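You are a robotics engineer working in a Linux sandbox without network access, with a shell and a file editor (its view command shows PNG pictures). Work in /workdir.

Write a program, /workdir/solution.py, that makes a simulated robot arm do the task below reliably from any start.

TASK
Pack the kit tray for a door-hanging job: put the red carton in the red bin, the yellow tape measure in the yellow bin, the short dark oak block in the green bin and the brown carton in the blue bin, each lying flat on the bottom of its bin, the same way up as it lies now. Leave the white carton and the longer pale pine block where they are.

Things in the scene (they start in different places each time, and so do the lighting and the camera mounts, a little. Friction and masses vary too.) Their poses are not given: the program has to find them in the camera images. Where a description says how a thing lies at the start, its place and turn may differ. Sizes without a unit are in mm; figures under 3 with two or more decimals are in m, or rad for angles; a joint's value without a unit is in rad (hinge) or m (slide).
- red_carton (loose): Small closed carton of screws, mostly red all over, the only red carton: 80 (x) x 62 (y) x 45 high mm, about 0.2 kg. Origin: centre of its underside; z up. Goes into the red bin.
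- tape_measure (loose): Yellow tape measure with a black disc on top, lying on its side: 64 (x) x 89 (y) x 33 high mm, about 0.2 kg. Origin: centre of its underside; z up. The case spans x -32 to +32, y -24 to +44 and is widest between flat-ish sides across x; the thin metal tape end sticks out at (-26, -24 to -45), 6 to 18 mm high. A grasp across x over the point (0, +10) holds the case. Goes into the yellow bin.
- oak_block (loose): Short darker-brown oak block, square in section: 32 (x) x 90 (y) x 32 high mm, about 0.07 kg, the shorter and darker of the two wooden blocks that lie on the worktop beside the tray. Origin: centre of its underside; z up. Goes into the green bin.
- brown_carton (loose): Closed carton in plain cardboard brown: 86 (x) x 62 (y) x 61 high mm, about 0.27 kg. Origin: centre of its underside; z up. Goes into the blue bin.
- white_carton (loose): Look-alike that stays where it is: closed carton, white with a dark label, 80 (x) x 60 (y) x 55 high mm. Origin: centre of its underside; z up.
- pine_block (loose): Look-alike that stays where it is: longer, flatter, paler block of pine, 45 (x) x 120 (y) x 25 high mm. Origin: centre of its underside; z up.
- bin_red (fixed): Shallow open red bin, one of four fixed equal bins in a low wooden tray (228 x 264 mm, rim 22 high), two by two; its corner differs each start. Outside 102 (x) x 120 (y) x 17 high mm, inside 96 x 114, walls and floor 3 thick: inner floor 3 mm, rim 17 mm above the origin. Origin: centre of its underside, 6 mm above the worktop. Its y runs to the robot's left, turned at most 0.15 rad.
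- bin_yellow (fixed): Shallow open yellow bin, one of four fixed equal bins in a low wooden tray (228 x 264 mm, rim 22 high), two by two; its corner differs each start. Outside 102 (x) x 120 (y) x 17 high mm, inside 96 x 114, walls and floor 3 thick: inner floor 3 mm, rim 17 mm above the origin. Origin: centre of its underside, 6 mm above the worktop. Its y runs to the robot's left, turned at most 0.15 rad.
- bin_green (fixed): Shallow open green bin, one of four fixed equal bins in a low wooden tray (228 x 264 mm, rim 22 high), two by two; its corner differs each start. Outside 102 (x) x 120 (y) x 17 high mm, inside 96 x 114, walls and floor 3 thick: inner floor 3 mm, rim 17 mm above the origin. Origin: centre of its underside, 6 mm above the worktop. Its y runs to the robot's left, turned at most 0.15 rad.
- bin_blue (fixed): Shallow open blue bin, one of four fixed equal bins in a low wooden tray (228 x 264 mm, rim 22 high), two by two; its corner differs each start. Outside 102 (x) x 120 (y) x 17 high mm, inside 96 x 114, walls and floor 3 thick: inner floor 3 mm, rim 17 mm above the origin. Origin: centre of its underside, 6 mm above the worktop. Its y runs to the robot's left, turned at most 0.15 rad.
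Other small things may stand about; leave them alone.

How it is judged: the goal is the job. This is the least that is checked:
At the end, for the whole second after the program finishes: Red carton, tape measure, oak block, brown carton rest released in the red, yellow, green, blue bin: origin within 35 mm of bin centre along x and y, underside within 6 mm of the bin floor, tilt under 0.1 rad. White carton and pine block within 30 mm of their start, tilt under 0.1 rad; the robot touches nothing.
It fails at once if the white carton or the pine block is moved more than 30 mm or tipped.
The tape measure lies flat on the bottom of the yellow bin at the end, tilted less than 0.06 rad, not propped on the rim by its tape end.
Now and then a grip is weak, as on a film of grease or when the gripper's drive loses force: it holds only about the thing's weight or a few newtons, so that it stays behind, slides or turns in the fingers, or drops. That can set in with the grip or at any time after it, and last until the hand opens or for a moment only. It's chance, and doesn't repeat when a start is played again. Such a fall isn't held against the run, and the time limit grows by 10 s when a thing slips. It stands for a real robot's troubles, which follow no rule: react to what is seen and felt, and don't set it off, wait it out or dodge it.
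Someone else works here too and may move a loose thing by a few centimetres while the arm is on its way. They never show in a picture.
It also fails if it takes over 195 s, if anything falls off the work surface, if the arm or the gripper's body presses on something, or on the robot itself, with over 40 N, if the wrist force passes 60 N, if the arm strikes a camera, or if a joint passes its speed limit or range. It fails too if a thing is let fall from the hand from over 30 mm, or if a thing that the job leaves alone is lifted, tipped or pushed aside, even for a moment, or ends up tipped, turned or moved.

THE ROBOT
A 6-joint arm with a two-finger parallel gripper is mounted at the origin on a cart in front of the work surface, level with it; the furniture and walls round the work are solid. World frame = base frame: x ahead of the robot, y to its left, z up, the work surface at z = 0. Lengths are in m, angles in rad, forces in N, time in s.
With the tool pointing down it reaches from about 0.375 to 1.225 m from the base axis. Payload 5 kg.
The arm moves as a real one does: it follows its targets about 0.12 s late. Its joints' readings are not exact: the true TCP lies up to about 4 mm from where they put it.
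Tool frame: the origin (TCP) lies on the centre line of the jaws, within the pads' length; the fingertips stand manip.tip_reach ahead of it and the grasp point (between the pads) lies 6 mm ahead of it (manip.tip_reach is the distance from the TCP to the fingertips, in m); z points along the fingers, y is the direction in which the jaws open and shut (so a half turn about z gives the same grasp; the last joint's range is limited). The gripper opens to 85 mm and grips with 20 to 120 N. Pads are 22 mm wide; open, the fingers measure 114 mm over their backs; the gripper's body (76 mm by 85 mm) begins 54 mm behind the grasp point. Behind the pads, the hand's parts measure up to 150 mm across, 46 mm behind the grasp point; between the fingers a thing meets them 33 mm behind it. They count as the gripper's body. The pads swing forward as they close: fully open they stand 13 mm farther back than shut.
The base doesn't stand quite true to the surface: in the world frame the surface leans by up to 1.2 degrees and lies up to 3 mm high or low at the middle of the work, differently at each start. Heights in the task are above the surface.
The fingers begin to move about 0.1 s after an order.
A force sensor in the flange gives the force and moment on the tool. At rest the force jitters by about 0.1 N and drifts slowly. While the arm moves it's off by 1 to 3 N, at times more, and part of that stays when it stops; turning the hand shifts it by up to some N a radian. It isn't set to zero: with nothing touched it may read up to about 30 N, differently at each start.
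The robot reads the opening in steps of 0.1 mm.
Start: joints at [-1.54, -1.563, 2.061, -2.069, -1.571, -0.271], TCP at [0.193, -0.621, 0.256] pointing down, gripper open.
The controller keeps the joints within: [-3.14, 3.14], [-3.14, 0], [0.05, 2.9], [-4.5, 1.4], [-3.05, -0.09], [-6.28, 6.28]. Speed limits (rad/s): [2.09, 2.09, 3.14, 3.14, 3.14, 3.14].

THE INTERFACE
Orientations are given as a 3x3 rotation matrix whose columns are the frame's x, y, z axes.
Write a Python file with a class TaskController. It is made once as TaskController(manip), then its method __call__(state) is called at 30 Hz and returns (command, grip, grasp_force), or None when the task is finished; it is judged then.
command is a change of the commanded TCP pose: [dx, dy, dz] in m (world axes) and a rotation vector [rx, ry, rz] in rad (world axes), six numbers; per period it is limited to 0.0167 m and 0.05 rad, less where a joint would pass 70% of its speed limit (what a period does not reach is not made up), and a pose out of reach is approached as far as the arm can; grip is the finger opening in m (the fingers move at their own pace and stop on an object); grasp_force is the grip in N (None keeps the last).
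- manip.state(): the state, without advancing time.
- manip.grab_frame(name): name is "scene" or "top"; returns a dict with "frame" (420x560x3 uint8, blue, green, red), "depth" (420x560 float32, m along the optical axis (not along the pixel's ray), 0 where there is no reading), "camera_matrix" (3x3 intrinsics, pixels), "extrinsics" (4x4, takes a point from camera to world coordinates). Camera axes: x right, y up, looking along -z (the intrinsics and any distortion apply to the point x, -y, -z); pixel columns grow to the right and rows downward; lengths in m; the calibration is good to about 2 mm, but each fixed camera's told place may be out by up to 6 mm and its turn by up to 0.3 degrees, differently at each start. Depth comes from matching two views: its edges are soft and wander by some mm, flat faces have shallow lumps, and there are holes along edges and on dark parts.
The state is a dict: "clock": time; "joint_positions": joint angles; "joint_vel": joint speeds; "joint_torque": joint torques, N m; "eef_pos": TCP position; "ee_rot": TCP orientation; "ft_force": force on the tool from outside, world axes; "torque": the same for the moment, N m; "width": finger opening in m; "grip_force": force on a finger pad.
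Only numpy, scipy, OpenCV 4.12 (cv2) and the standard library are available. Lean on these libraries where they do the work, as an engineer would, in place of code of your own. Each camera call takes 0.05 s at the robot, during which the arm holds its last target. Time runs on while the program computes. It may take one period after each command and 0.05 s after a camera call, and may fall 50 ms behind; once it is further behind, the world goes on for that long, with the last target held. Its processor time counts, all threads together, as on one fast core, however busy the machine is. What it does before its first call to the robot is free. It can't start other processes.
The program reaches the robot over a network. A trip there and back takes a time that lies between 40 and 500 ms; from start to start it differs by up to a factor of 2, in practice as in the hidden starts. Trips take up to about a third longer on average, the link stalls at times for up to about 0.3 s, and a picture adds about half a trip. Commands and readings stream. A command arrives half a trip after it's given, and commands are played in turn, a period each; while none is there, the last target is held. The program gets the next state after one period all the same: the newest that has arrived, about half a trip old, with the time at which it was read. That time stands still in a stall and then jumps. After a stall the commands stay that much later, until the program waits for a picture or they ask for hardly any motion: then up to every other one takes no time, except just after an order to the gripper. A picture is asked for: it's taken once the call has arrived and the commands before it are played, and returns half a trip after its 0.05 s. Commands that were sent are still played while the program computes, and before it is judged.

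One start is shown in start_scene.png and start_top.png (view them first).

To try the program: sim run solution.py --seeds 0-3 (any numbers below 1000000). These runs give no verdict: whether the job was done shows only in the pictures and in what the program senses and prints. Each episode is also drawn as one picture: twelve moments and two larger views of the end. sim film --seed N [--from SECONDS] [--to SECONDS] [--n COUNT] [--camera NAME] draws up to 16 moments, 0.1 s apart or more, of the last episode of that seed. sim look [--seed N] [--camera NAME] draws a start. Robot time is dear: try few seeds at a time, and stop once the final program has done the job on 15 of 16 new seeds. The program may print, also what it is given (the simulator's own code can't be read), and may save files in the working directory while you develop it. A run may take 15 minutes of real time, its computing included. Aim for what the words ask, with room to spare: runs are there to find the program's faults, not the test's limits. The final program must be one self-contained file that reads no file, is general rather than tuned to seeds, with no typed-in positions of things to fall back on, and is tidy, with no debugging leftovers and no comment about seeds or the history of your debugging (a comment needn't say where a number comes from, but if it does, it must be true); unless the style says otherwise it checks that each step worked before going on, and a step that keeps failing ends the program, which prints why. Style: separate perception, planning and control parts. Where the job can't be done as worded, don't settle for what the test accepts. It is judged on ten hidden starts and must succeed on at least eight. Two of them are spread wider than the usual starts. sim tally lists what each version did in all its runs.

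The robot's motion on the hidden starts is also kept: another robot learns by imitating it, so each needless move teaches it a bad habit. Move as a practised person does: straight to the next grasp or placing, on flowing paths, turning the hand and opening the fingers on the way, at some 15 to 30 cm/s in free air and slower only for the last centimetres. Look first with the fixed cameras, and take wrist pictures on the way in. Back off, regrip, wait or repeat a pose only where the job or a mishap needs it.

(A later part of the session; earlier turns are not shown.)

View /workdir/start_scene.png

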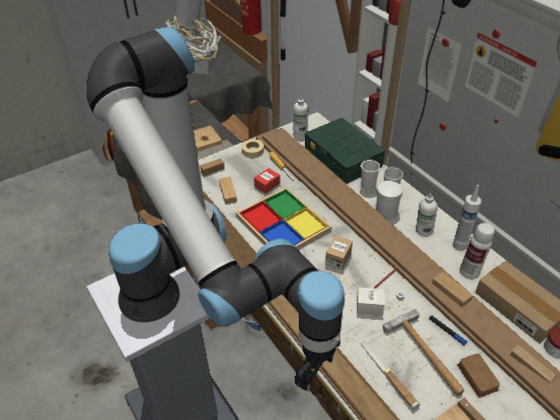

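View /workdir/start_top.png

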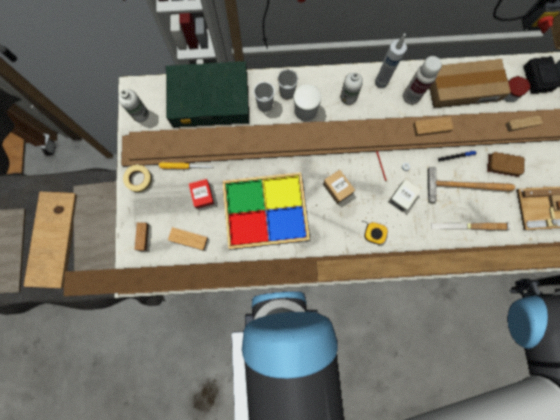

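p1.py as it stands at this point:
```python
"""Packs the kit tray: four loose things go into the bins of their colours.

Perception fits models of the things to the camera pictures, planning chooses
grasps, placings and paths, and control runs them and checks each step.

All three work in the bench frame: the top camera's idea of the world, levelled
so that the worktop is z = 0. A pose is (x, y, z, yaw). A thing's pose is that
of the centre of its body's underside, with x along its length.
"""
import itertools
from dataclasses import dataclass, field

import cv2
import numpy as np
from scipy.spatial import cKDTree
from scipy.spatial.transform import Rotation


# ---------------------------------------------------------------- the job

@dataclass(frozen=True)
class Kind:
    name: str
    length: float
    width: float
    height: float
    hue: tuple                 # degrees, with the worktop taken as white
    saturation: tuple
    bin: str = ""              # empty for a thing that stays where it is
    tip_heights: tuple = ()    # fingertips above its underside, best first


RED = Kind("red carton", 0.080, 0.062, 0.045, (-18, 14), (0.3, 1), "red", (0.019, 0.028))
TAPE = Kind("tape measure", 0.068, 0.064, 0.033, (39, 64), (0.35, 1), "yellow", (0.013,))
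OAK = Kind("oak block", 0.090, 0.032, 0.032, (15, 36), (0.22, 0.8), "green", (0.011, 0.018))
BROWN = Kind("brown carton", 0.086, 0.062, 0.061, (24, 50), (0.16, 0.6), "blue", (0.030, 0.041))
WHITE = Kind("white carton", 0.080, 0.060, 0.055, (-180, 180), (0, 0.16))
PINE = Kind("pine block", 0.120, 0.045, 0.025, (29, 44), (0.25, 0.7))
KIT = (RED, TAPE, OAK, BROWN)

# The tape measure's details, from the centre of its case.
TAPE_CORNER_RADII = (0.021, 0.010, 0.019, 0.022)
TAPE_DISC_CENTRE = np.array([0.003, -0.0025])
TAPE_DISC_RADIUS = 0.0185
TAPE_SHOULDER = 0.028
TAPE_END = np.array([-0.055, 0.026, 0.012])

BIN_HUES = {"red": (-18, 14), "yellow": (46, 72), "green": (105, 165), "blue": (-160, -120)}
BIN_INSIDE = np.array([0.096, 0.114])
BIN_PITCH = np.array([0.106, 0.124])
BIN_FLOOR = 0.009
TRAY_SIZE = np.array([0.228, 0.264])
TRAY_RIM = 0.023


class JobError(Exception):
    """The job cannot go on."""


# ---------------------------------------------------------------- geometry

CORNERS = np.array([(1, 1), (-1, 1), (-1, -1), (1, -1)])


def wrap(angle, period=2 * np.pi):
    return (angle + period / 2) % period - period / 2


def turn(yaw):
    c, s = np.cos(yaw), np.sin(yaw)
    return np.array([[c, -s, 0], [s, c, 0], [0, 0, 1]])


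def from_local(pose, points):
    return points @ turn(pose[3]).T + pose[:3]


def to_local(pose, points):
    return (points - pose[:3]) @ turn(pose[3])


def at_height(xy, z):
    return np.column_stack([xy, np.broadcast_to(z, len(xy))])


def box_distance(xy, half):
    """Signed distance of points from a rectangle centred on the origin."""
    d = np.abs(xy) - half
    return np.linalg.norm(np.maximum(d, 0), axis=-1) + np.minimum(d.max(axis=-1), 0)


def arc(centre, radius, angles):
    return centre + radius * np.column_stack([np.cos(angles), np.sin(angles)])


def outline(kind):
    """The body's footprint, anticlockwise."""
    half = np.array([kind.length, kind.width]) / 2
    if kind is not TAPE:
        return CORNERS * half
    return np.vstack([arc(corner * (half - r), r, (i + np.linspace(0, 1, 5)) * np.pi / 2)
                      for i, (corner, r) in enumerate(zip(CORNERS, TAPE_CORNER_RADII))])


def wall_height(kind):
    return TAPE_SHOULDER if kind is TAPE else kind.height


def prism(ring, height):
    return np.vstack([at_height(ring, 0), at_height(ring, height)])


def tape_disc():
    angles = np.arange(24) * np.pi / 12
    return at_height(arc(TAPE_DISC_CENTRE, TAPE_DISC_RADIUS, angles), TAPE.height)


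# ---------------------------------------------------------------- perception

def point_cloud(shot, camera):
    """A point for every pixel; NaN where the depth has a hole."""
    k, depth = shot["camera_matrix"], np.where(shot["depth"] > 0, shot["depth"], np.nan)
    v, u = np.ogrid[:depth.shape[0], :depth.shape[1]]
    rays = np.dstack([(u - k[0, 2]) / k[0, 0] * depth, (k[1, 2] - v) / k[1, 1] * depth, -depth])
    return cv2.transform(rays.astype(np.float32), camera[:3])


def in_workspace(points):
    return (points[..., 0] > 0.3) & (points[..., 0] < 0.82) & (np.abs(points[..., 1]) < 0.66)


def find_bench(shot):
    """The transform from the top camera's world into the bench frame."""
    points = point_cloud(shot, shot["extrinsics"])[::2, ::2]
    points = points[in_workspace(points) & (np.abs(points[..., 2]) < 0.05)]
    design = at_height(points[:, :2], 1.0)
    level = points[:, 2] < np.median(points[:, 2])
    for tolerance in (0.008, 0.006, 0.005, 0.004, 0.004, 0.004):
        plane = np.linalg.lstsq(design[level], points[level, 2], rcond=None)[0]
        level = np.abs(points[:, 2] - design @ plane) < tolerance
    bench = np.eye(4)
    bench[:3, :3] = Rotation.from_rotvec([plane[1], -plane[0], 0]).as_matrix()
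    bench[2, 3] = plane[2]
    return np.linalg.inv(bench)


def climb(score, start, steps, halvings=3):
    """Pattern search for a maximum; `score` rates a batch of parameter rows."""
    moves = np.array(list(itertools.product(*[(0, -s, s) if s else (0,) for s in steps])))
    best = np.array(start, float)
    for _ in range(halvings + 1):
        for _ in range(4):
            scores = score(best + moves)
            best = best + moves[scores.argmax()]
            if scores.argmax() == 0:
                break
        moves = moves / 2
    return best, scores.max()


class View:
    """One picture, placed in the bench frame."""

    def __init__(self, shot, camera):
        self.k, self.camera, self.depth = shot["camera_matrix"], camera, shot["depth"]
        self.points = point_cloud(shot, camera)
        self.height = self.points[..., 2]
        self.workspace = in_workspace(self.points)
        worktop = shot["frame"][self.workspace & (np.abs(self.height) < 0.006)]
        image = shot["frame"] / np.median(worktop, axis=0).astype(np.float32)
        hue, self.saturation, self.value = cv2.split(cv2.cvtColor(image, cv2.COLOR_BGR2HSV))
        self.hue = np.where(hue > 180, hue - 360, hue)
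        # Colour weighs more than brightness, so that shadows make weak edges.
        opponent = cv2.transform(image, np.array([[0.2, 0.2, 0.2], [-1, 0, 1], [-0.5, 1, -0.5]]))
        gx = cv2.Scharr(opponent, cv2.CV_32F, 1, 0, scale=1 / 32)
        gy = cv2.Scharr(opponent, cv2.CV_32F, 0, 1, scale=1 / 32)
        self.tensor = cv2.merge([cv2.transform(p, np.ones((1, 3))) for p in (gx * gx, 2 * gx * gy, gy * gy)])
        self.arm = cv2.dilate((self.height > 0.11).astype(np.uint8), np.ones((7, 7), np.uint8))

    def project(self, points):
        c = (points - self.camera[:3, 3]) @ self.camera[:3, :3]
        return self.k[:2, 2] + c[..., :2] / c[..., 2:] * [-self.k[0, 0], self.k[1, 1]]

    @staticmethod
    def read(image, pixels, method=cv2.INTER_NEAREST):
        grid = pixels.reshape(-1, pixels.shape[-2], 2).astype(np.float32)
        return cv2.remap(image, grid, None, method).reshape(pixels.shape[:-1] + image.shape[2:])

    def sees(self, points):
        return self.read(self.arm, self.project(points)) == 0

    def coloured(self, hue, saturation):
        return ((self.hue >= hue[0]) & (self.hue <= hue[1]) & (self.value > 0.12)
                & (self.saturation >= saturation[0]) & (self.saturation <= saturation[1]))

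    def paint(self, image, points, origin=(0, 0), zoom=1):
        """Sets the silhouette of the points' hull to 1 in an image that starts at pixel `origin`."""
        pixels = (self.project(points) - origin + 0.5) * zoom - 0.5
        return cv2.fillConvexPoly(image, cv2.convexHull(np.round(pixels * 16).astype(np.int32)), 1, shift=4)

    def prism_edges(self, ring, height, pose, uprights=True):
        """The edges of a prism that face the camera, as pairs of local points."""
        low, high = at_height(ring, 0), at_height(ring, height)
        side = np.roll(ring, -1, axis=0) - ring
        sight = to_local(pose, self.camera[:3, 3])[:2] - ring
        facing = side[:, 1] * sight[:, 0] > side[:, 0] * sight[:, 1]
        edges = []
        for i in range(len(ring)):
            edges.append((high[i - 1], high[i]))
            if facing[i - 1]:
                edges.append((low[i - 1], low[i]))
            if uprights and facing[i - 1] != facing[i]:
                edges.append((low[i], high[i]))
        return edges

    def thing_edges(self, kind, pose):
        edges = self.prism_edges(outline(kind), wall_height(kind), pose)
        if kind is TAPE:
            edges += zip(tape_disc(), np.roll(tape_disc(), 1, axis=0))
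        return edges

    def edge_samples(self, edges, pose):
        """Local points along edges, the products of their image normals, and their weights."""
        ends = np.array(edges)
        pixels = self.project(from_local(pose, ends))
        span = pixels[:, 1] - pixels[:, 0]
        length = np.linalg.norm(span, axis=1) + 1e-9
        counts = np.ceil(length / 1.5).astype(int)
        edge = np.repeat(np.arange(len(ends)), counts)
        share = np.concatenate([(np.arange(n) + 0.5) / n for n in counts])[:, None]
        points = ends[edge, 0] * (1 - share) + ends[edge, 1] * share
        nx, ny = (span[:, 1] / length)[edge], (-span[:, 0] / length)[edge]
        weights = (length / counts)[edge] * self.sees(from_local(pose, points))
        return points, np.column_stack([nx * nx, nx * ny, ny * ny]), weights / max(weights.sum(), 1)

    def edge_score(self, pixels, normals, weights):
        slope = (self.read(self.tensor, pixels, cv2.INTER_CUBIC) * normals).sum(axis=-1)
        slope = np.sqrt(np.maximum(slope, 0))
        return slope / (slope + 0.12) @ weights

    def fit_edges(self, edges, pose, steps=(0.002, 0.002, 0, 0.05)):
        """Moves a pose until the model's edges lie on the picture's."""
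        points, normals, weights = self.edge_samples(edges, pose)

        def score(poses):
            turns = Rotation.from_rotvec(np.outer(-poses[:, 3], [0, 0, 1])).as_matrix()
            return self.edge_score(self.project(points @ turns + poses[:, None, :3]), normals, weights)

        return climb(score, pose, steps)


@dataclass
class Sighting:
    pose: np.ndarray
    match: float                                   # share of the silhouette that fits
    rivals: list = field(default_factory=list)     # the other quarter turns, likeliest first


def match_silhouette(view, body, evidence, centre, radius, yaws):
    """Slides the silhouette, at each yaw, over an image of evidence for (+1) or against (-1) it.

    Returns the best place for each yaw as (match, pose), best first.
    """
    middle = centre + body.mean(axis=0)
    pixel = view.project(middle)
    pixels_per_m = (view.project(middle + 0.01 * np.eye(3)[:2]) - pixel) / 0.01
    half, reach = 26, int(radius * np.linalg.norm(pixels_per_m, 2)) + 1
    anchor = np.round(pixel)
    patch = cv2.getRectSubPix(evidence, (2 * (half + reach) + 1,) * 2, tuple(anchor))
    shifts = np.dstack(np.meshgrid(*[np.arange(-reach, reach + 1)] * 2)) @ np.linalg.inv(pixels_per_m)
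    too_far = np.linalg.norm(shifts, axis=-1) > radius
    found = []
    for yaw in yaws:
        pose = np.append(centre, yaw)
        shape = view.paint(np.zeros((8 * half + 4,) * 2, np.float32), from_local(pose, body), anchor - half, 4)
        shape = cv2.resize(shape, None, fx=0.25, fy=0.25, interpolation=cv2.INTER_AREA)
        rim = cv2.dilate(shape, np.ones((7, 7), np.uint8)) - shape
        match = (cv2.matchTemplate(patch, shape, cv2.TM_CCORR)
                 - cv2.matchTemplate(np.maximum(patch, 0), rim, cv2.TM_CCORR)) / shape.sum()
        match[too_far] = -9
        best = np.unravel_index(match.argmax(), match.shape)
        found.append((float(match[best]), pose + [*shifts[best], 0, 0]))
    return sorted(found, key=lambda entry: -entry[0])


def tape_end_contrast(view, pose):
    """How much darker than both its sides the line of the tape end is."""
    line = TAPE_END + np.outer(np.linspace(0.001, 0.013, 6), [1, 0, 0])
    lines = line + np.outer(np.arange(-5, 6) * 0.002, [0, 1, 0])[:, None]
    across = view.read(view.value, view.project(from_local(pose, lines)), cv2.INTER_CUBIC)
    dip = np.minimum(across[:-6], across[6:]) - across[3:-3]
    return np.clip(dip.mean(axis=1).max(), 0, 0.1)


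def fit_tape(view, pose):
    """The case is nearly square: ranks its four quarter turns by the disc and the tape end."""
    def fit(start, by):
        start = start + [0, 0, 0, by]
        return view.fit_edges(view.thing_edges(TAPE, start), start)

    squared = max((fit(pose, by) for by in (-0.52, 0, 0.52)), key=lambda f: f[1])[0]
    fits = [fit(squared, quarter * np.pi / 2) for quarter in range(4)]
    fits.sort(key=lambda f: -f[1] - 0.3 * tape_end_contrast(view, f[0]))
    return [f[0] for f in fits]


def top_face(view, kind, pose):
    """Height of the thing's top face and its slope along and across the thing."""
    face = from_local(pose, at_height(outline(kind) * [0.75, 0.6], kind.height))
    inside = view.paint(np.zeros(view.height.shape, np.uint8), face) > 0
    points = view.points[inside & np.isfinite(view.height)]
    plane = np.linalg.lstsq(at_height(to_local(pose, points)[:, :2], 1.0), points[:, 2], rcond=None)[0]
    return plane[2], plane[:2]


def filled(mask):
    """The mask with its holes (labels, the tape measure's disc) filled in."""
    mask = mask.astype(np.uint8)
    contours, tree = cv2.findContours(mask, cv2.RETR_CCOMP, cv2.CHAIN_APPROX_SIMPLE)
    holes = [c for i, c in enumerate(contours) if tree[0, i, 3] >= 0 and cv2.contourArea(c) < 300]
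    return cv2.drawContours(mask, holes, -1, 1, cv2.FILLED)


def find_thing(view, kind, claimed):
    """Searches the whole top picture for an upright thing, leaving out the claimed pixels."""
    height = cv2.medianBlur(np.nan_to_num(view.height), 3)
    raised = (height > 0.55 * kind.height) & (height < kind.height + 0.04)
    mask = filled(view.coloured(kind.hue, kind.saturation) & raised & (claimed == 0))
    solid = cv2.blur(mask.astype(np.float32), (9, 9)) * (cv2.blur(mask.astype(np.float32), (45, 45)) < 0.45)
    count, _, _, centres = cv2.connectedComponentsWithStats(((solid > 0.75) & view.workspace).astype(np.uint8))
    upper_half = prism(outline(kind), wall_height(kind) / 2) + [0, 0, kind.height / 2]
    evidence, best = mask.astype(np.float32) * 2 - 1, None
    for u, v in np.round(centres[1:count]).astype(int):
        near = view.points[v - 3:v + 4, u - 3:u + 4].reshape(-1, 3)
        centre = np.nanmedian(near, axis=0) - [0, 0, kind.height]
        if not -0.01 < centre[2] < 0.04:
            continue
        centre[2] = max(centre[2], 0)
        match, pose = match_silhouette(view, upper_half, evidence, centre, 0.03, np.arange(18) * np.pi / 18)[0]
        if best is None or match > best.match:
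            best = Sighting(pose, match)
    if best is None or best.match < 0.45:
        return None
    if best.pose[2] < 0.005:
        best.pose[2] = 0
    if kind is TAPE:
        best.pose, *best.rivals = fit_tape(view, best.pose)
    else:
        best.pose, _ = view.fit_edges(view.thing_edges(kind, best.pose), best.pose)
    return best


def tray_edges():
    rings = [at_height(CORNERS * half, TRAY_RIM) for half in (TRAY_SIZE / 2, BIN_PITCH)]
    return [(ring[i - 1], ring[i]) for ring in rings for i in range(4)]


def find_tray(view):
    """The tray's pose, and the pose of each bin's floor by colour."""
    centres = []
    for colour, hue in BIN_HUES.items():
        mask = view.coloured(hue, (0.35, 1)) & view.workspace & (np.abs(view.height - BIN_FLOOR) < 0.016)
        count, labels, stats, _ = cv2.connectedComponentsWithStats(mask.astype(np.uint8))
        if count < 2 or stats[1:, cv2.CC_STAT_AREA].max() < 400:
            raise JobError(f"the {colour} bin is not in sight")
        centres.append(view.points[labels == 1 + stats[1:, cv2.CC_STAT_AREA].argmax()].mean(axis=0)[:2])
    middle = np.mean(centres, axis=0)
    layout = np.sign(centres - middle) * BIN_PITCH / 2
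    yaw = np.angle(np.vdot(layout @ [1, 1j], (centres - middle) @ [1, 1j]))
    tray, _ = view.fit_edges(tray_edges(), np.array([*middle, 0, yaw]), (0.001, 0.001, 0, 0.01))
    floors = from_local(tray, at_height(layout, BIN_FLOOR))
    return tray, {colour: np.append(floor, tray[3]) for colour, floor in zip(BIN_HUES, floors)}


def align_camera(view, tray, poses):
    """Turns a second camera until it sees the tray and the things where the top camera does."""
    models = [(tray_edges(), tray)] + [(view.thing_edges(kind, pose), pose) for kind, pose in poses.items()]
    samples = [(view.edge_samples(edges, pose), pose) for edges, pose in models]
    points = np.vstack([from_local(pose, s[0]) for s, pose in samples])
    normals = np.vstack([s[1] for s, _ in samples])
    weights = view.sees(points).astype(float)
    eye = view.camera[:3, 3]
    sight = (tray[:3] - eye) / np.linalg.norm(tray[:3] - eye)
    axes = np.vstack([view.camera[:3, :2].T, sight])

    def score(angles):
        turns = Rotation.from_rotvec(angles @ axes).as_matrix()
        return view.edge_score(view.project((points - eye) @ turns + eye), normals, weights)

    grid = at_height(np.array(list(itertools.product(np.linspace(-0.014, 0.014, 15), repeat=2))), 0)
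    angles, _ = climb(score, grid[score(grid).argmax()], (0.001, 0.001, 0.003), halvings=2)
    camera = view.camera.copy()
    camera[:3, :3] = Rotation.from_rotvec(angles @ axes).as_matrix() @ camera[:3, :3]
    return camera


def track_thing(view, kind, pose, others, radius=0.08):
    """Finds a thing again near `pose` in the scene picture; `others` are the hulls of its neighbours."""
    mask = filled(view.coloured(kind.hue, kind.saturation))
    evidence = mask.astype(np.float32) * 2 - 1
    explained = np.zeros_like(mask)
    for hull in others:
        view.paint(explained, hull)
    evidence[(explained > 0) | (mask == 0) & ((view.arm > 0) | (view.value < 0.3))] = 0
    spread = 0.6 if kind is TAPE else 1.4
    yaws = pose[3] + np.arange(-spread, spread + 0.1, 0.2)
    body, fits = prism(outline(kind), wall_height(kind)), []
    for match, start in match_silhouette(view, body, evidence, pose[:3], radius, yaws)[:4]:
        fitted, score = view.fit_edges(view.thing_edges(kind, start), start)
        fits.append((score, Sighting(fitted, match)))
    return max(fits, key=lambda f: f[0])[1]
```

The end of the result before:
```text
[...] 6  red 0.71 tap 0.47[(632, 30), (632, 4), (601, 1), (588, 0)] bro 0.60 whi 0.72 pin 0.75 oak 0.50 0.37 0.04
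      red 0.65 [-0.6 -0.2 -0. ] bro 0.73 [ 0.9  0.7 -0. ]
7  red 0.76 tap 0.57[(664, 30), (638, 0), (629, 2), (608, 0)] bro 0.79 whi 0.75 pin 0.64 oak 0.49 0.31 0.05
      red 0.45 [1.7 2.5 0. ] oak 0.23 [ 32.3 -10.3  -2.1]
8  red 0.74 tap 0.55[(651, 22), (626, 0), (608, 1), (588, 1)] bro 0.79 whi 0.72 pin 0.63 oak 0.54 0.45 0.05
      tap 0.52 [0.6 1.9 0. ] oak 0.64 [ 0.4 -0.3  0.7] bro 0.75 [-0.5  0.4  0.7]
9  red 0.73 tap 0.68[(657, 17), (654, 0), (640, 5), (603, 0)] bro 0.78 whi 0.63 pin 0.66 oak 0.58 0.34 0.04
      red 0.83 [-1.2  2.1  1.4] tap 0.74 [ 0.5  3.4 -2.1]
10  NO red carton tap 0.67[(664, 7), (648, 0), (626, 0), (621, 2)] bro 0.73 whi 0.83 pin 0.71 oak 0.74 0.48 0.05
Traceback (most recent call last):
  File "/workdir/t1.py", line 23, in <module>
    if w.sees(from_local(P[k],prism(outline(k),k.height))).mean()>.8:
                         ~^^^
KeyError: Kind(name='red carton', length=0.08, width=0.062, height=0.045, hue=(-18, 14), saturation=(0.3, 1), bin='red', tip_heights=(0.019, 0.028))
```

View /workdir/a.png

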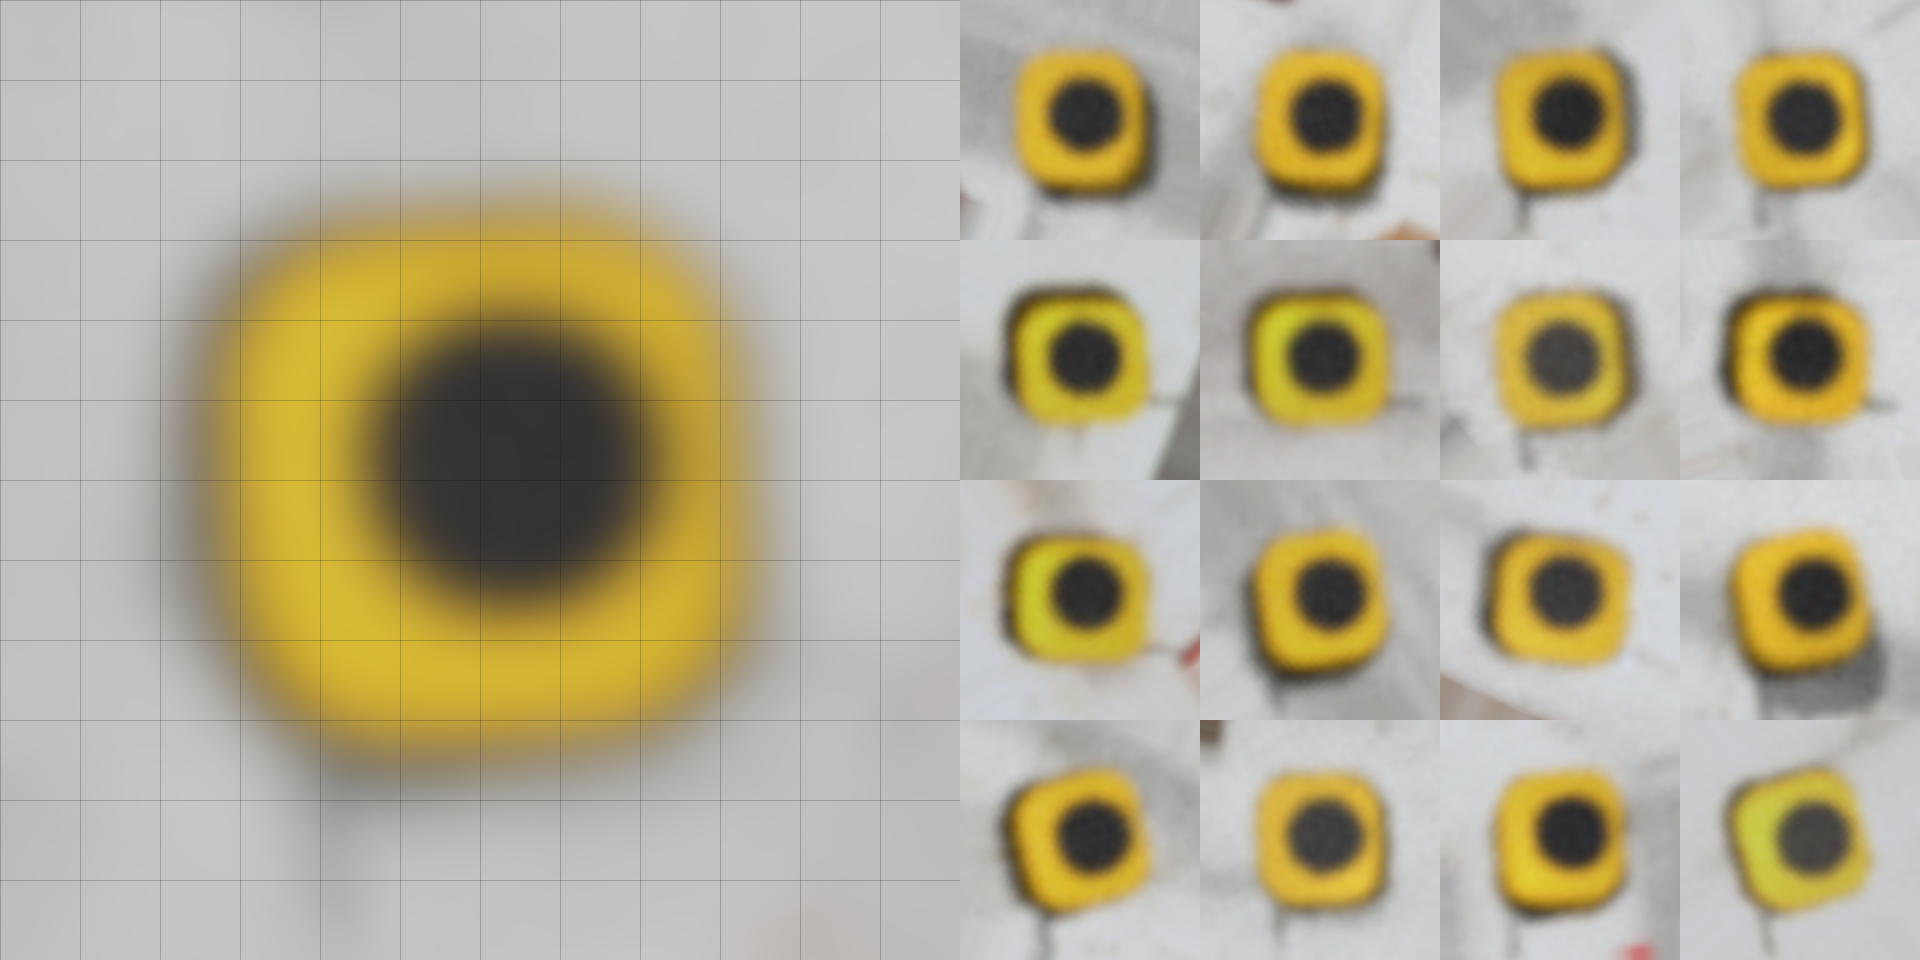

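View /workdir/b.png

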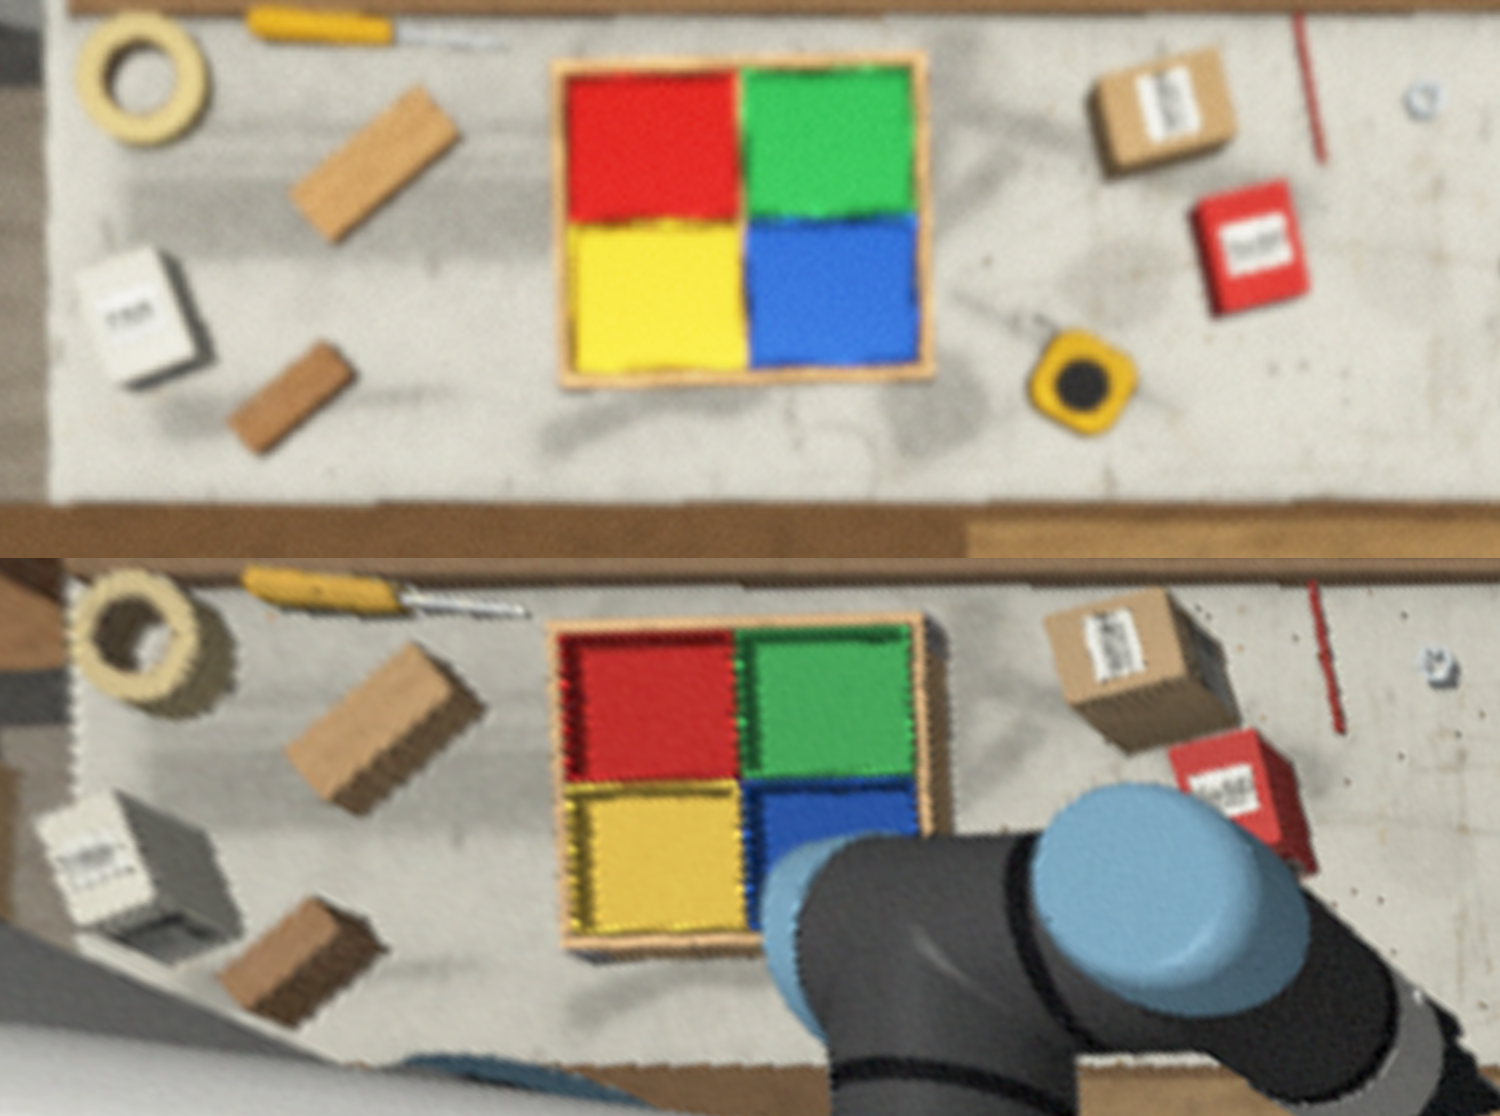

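```bash
cd /workdir; python3 - <<'E'
s=open('p1.py').read()
s=s.replace("rim = cv2.dilate(shape, np.ones((7, 7), np.uint8)) - shape","rim = cv2.dilate(shape, disc(9)) - cv2.dilate(shape, disc(3))")
s=s.replace("np.ones((7, 7), np.uint8))\n\n    def project","disc(7))\n\n    def project")
s=s.replace("def point_cloud(","def disc(size):\n    return cv2.getStructuringElement(cv2.MORPH_ELLIPSE, (size, size))\n\n\ndef point_cloud(")
a=s.index("def filled(");b=s.index("def find_thing")
s=s[:a]+'''def thing_mask(view, kind, allowed=True):
    """Pixels of the thing's colour, with the label or the black disc that lies between them."""
    body = (view.coloured(kind.hue, kind.saturation) & allowed).astype(np.uint8)
    if kind in (OAK, PINE):
        return body
    marking = view.value < 0.6 if kind is TAPE else view.saturation < kind.saturation[0]
    return body | cv2.morphologyEx(body, cv2.MORPH_CLOSE, disc(17)) & marking & allowed


'''+s[b:]
s=s.replace("filled(view.coloured(kind.hue, kind.saturation) & raised & (claimed == 0))","thing_mask(view, kind, raised & (claimed == 0))")
s=s.replace("    height = cv2.medianBlur(np.nan_to_num(view.height), 3)\n    raised = (height > 0.55 * kind.height) & (height < kind.height + 0.04)\n","    raised = (view.height > 0.55 * kind.height) & (view.height < kind.height + 0.04) | np.isnan(view.height)\n")
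s=s.replace("        near = view.points[v - 3:v + 4, u - 3:u + 4].reshape(-1, 3)\n        centre = np.nanmedian(near, axis=0)","        window = np.s_[v - 8:v + 9, u - 8:u + 9]\n        near = view.points[window][(solid[window] > 0.75) & view.workspace[window]]\n        if len(near) < 20:\n            continue\n        centre = np.median(near, axis=0)")
a=s.index("def track_thing")
s=s[:a]+'''def track_thing(view, kind, pose, clutter, radius=0.08):
    """Finds a thing again near `pose` in the scene picture; `clutter` are the tops of all else."""
    explained = np.zeros(view.height.shape, np.uint8)
    columns = clutter * at_height(np.ones((12, 2)), np.linspace(0, 1, 12))[:, None]
    u, v = np.round(view.project(columns.reshape(-1, 3))).astype(int).T
    explained[v.clip(0, explained.shape[0] - 1), u.clip(0, explained.shape[1] - 1)] = 1
    explained = cv2.morphologyEx(explained, cv2.MORPH_CLOSE, disc(3)) > 0
    mask = thing_mask(view, kind, ~explained)
    evidence = mask.astype(np.float32) * 2 - 1
    evidence[(mask == 0) & (explained | (view.arm > 0) | (view.value < 0.35))] = 0
    body = prism(outline(kind), wall_height(kind))
    yaws = pose[3] + 0.2 * (np.arange(-3, 4) if kind is TAPE else np.arange(-7, 8))
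    starts, fits = match_silhouette(view, body, evidence, pose[:3], radius, yaws), []
    for match, start in starts:
        if match > starts[0][0] - 0.12:
            fitted, score = view.fit_edges(view.thing_edges(kind, start), start)
            fits.append((score + 0.15 * match - 0.02 * abs(fitted[3] - pose[3]), Sighting(fitted, match)))
    return max(fits, key=lambda f: f[0])[1]


def find_clutter(view, tray, poses):
    """Points on top of whatever stands on the bench, other than the things at `poses`."""
    height = cv2.medianBlur(np.nan_to_num(view.height), 3)
    points = view.points[view.workspace & (height > 0.01) & (view.arm == 0)]
    points = points[box_distance(to_local(tray, points)[:, :2], TRAY_SIZE / 2) > 0.01]
    for kind, pose in poses.items():
        half = np.array([kind.length, kind.width]) / 2
        points = points[box_distance(to_local(pose, points)[:, :2], half) > 0.016]
    grid = box_points(TRAY_SIZE, 0.003)
    walls = grid[box_distance(np.abs(grid) - BIN_PITCH / 2, BIN_INSIDE / 2) > -0.001]
    return np.vstack([points, from_local(tray, at_height(walls, TRAY_RIM))])
'''
s=s.replace("def arc(",'''def box_points(size, spacing):
    axes = [np.linspace(-s / 2, s / 2, int(s / spacing) + 1) for s in size]
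    return np.dstack(np.meshgrid(*axes)).reshape(-1, 2)


def top_points(kind, pose):
    return from_local(pose, at_height(box_points((kind.length, kind.width), 0.003), kind.height))


def arc(''')
open('p1.py','w').write(s)
s=open('t1.py').read()
a=s.index("            oth=");b=s.index("            s=track")
s=s[:a]+"            oth=np.vstack([find_clutter(v,tray,P)]+[top_points(q,p) for q,p in P.items() if q is not k]);oth=oth[np.linalg.norm(oth-P[k][:3],axis=1)<.22]\n"+s[b:]
open('t1.py','w').write(s)
E
rm a.png b.png; OPENBLAS_NUM_THREADS=1 python3 t1.py
```

View /workdir/a.png

View /workdir/b.png

```text
0  red 0.80 tap 0.63[(647, 22), (650, 1), (624, 0), (612, 1)] bro 0.82 whi 0.78 pin 0.77 oak 0.51 0.58 0.06
      red 0.81 [-0.8  3.   0.7] tap 0.64 [1.5 3.5 0.7] oak 0.35 [ 4.9 -6.1 -5. ]
1  red 0.77 tap 0.59[(649, 14), (649, 0), (628, 0), (604, 0)] bro 0.80 whi 0.84 pin 0.70 oak 0.53 0.53 0.05
      red 0.82 [1.1 4.  2.1] tap 0.73 [ 1.6 -0.1 -8.2] oak 0.16 [ 4.5 19.2 -5. ] bro 0.62 [0.  4.5 1.1]
2  red 0.85 tap 0.72[(653, 30), (659, 0), (642, 0), (611, 1)] bro 0.84 whi 0.90 pin 0.53 oak 0.79 0.51 0.06
      red 0.82 [0.9 0.7 0.7] oak 0.66 [ 18.5  20.  -10.7] bro 0.76 [ 0.5  0.2 -1.1]
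3  red 0.78 tap 0.62[(674, 27), (667, 0), (629, 0), (607, 0)] bro 0.88 whi 0.91 pin 0.57 oak 0.65 0.28 0.04
      oak 0.59 [ 0.3 -0.4 -0.7] bro 0.59 [-0.1  0.6 -0.4]
4  red 0.78 tap 0.61[(640, 9), (635, 0), (610, 0), (582, 1)] bro 0.73 whi 0.72 pin 0.50 oak 0.66 0.68 0.04
      red 0.80 [ 0.7 -1.9 -0. ] tap 0.65 [-0.2  5.2 -3.2] oak 0.63 [-0.9  2.9  0. ]
5  red 0.79 tap 0.67[(648, 24), (635, 2), (609, 1), (591, 0)] bro 0.87 whi 0.68 pin 0.69 oak 0.67 0.32 0.05
      red 0.80 [-0.3  0.5 -1.4] tap 0.67 [-0.2  0.  -2.1] oak 0.69 [ 0.3 -0.1 -0.7] bro 0.78 [0.9 1.6 0.4]
6  red 0.72 tap 0.50[(633, 30), (632, 4), (601, 1), (585, 0)] bro 0.74 whi 0.80 pin 0.74 oak 0.50 0.33 0.04
      red 0.68 [-0.7 -0.2 -0. ] oak 0.38 [ 4.9 35.9 39. ] bro 0.80 [ 0.5  0.6 -0.4]
7  red 0.78 tap 0.58[(664, 30), (639, 0), (629, 2), (608, 0)] bro 0.83 whi 0.80 pin 0.63 oak 0.52 0.33 0.05
      red 0.77 [ 0.9  1.2 -0.4] tap 0.71 [0.4 1.7 1.4] oak 0.33 [-23.7  30.4 -38.3]
8  red 0.76 tap 0.57[(651, 21), (626, 0), (608, 1), (589, 1)] bro 0.86 whi 0.77 pin 0.74 oak 0.62 0.31 0.05
      tap 0.55 [2.4 1.8 0. ] oak 0.47 [0.4 2.4 0. ] bro 0.61 [-0.9 -0.9  1.1]
9  red 0.75 tap 0.69[(657, 19), (654, 0), (640, 4), (604, 0)] bro 0.82 whi 0.73 pin 0.65 oak 0.59 0.39 0.05
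      red 0.84 [-1.   2.1  1.1] tap 0.76 [0.2 3.2 0. ]
10  red 0.81 tap 0.66[(664, 7), (648, 0), (631, 0), (621, 3)] bro 0.82 whi 0.85 pin 0.71 oak 0.76 0.34 0.04
      oak 0.60 [0.1 0.4 0.4] bro 0.82 [ 0.6  1.  -0. ]
11  red 0.81 tap 0.52[(645, 8), (641, 0), (628, 0), (608, 0)] bro 0.81 whi 0.80 pin 0.74 oak 0.57 0.32 0.05
      red 0.82 [-0.   1.1 -1.1] tap 0.69 [1.4 1.7 0. ] bro 0.72 [ 0.3  0.3 -1.1]
12  red 0.81 tap 0.69[(659, 30), (661, 0), (647, 0), (626, 1)] bro 0.86 whi 0.90 pin 0.68 oak 0.56 0.52 0.05
      red 0.81 [ 1.  -0.7  1.1] oak 0.20 [ 8.1 12.7 -3.9] bro 0.73 [0.1 0.1 0.7]
13  red 0.74 tap 0.72[(642, 30), (642, 0), (597, 3), (588, 1)] bro 0.78 whi 0.78 pin 0.72 oak 0.55 0.40 0.04
      red 0.67 [ 0.4 -1.3 -1.8] tap 0.69 [-0.3  2.1 -2.1] oak 0.24 [ 7.5 16.7 -3.6] bro 0.57 [-0.3  1.7  0. ]
14  red 0.74 tap 0.66[(650, 29), (640, 0), (625, 0), (591, 0)] bro 0.71 whi 0.78 pin 0.70 oak 0.70 0.55 0.04
      red 0.75 [-0.2  2.2  0.4] tap 0.61 [0.2 3.7 0. ] oak 0.50 [-0.8  1.4  0. ] bro 0.86 [ 0.2 -0.4  1.1]
15  red 0.77 tap 0.61[(623, 30), (618, 0), (599, 0), (583, 1)] bro 0.86 whi 0.78 pin 0.64 oak 0.54 0.46 0.04
      tap 0.68 [-0.5  2.2 -3.2] oak 0.67 [ 0.2  1.  -0.7]
16  red 0.75 tap 0.58[(653, 28), (640, 0), (618, 2), (610, 0)] bro 0.77 whi 0.81 pin 0.74 oak 0.75 0.54 0.04
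      red 0.81 [ 0.2 -0.1  0.7] tap 0.69 [0.1 0.6 2.1] bro 0.77 [1.  1.1 2.1]
17  red 0.77 tap 0.56[(638, 30), (629, 0), (619, 2), (598, 2)] bro 0.69 whi 0.85 pin 0.61 oak 0.76 0.42 0.05
      red 0.80 [ 0.2  2.2 -0.4] bro 0.65 [0.5 0.9 0.4]
```

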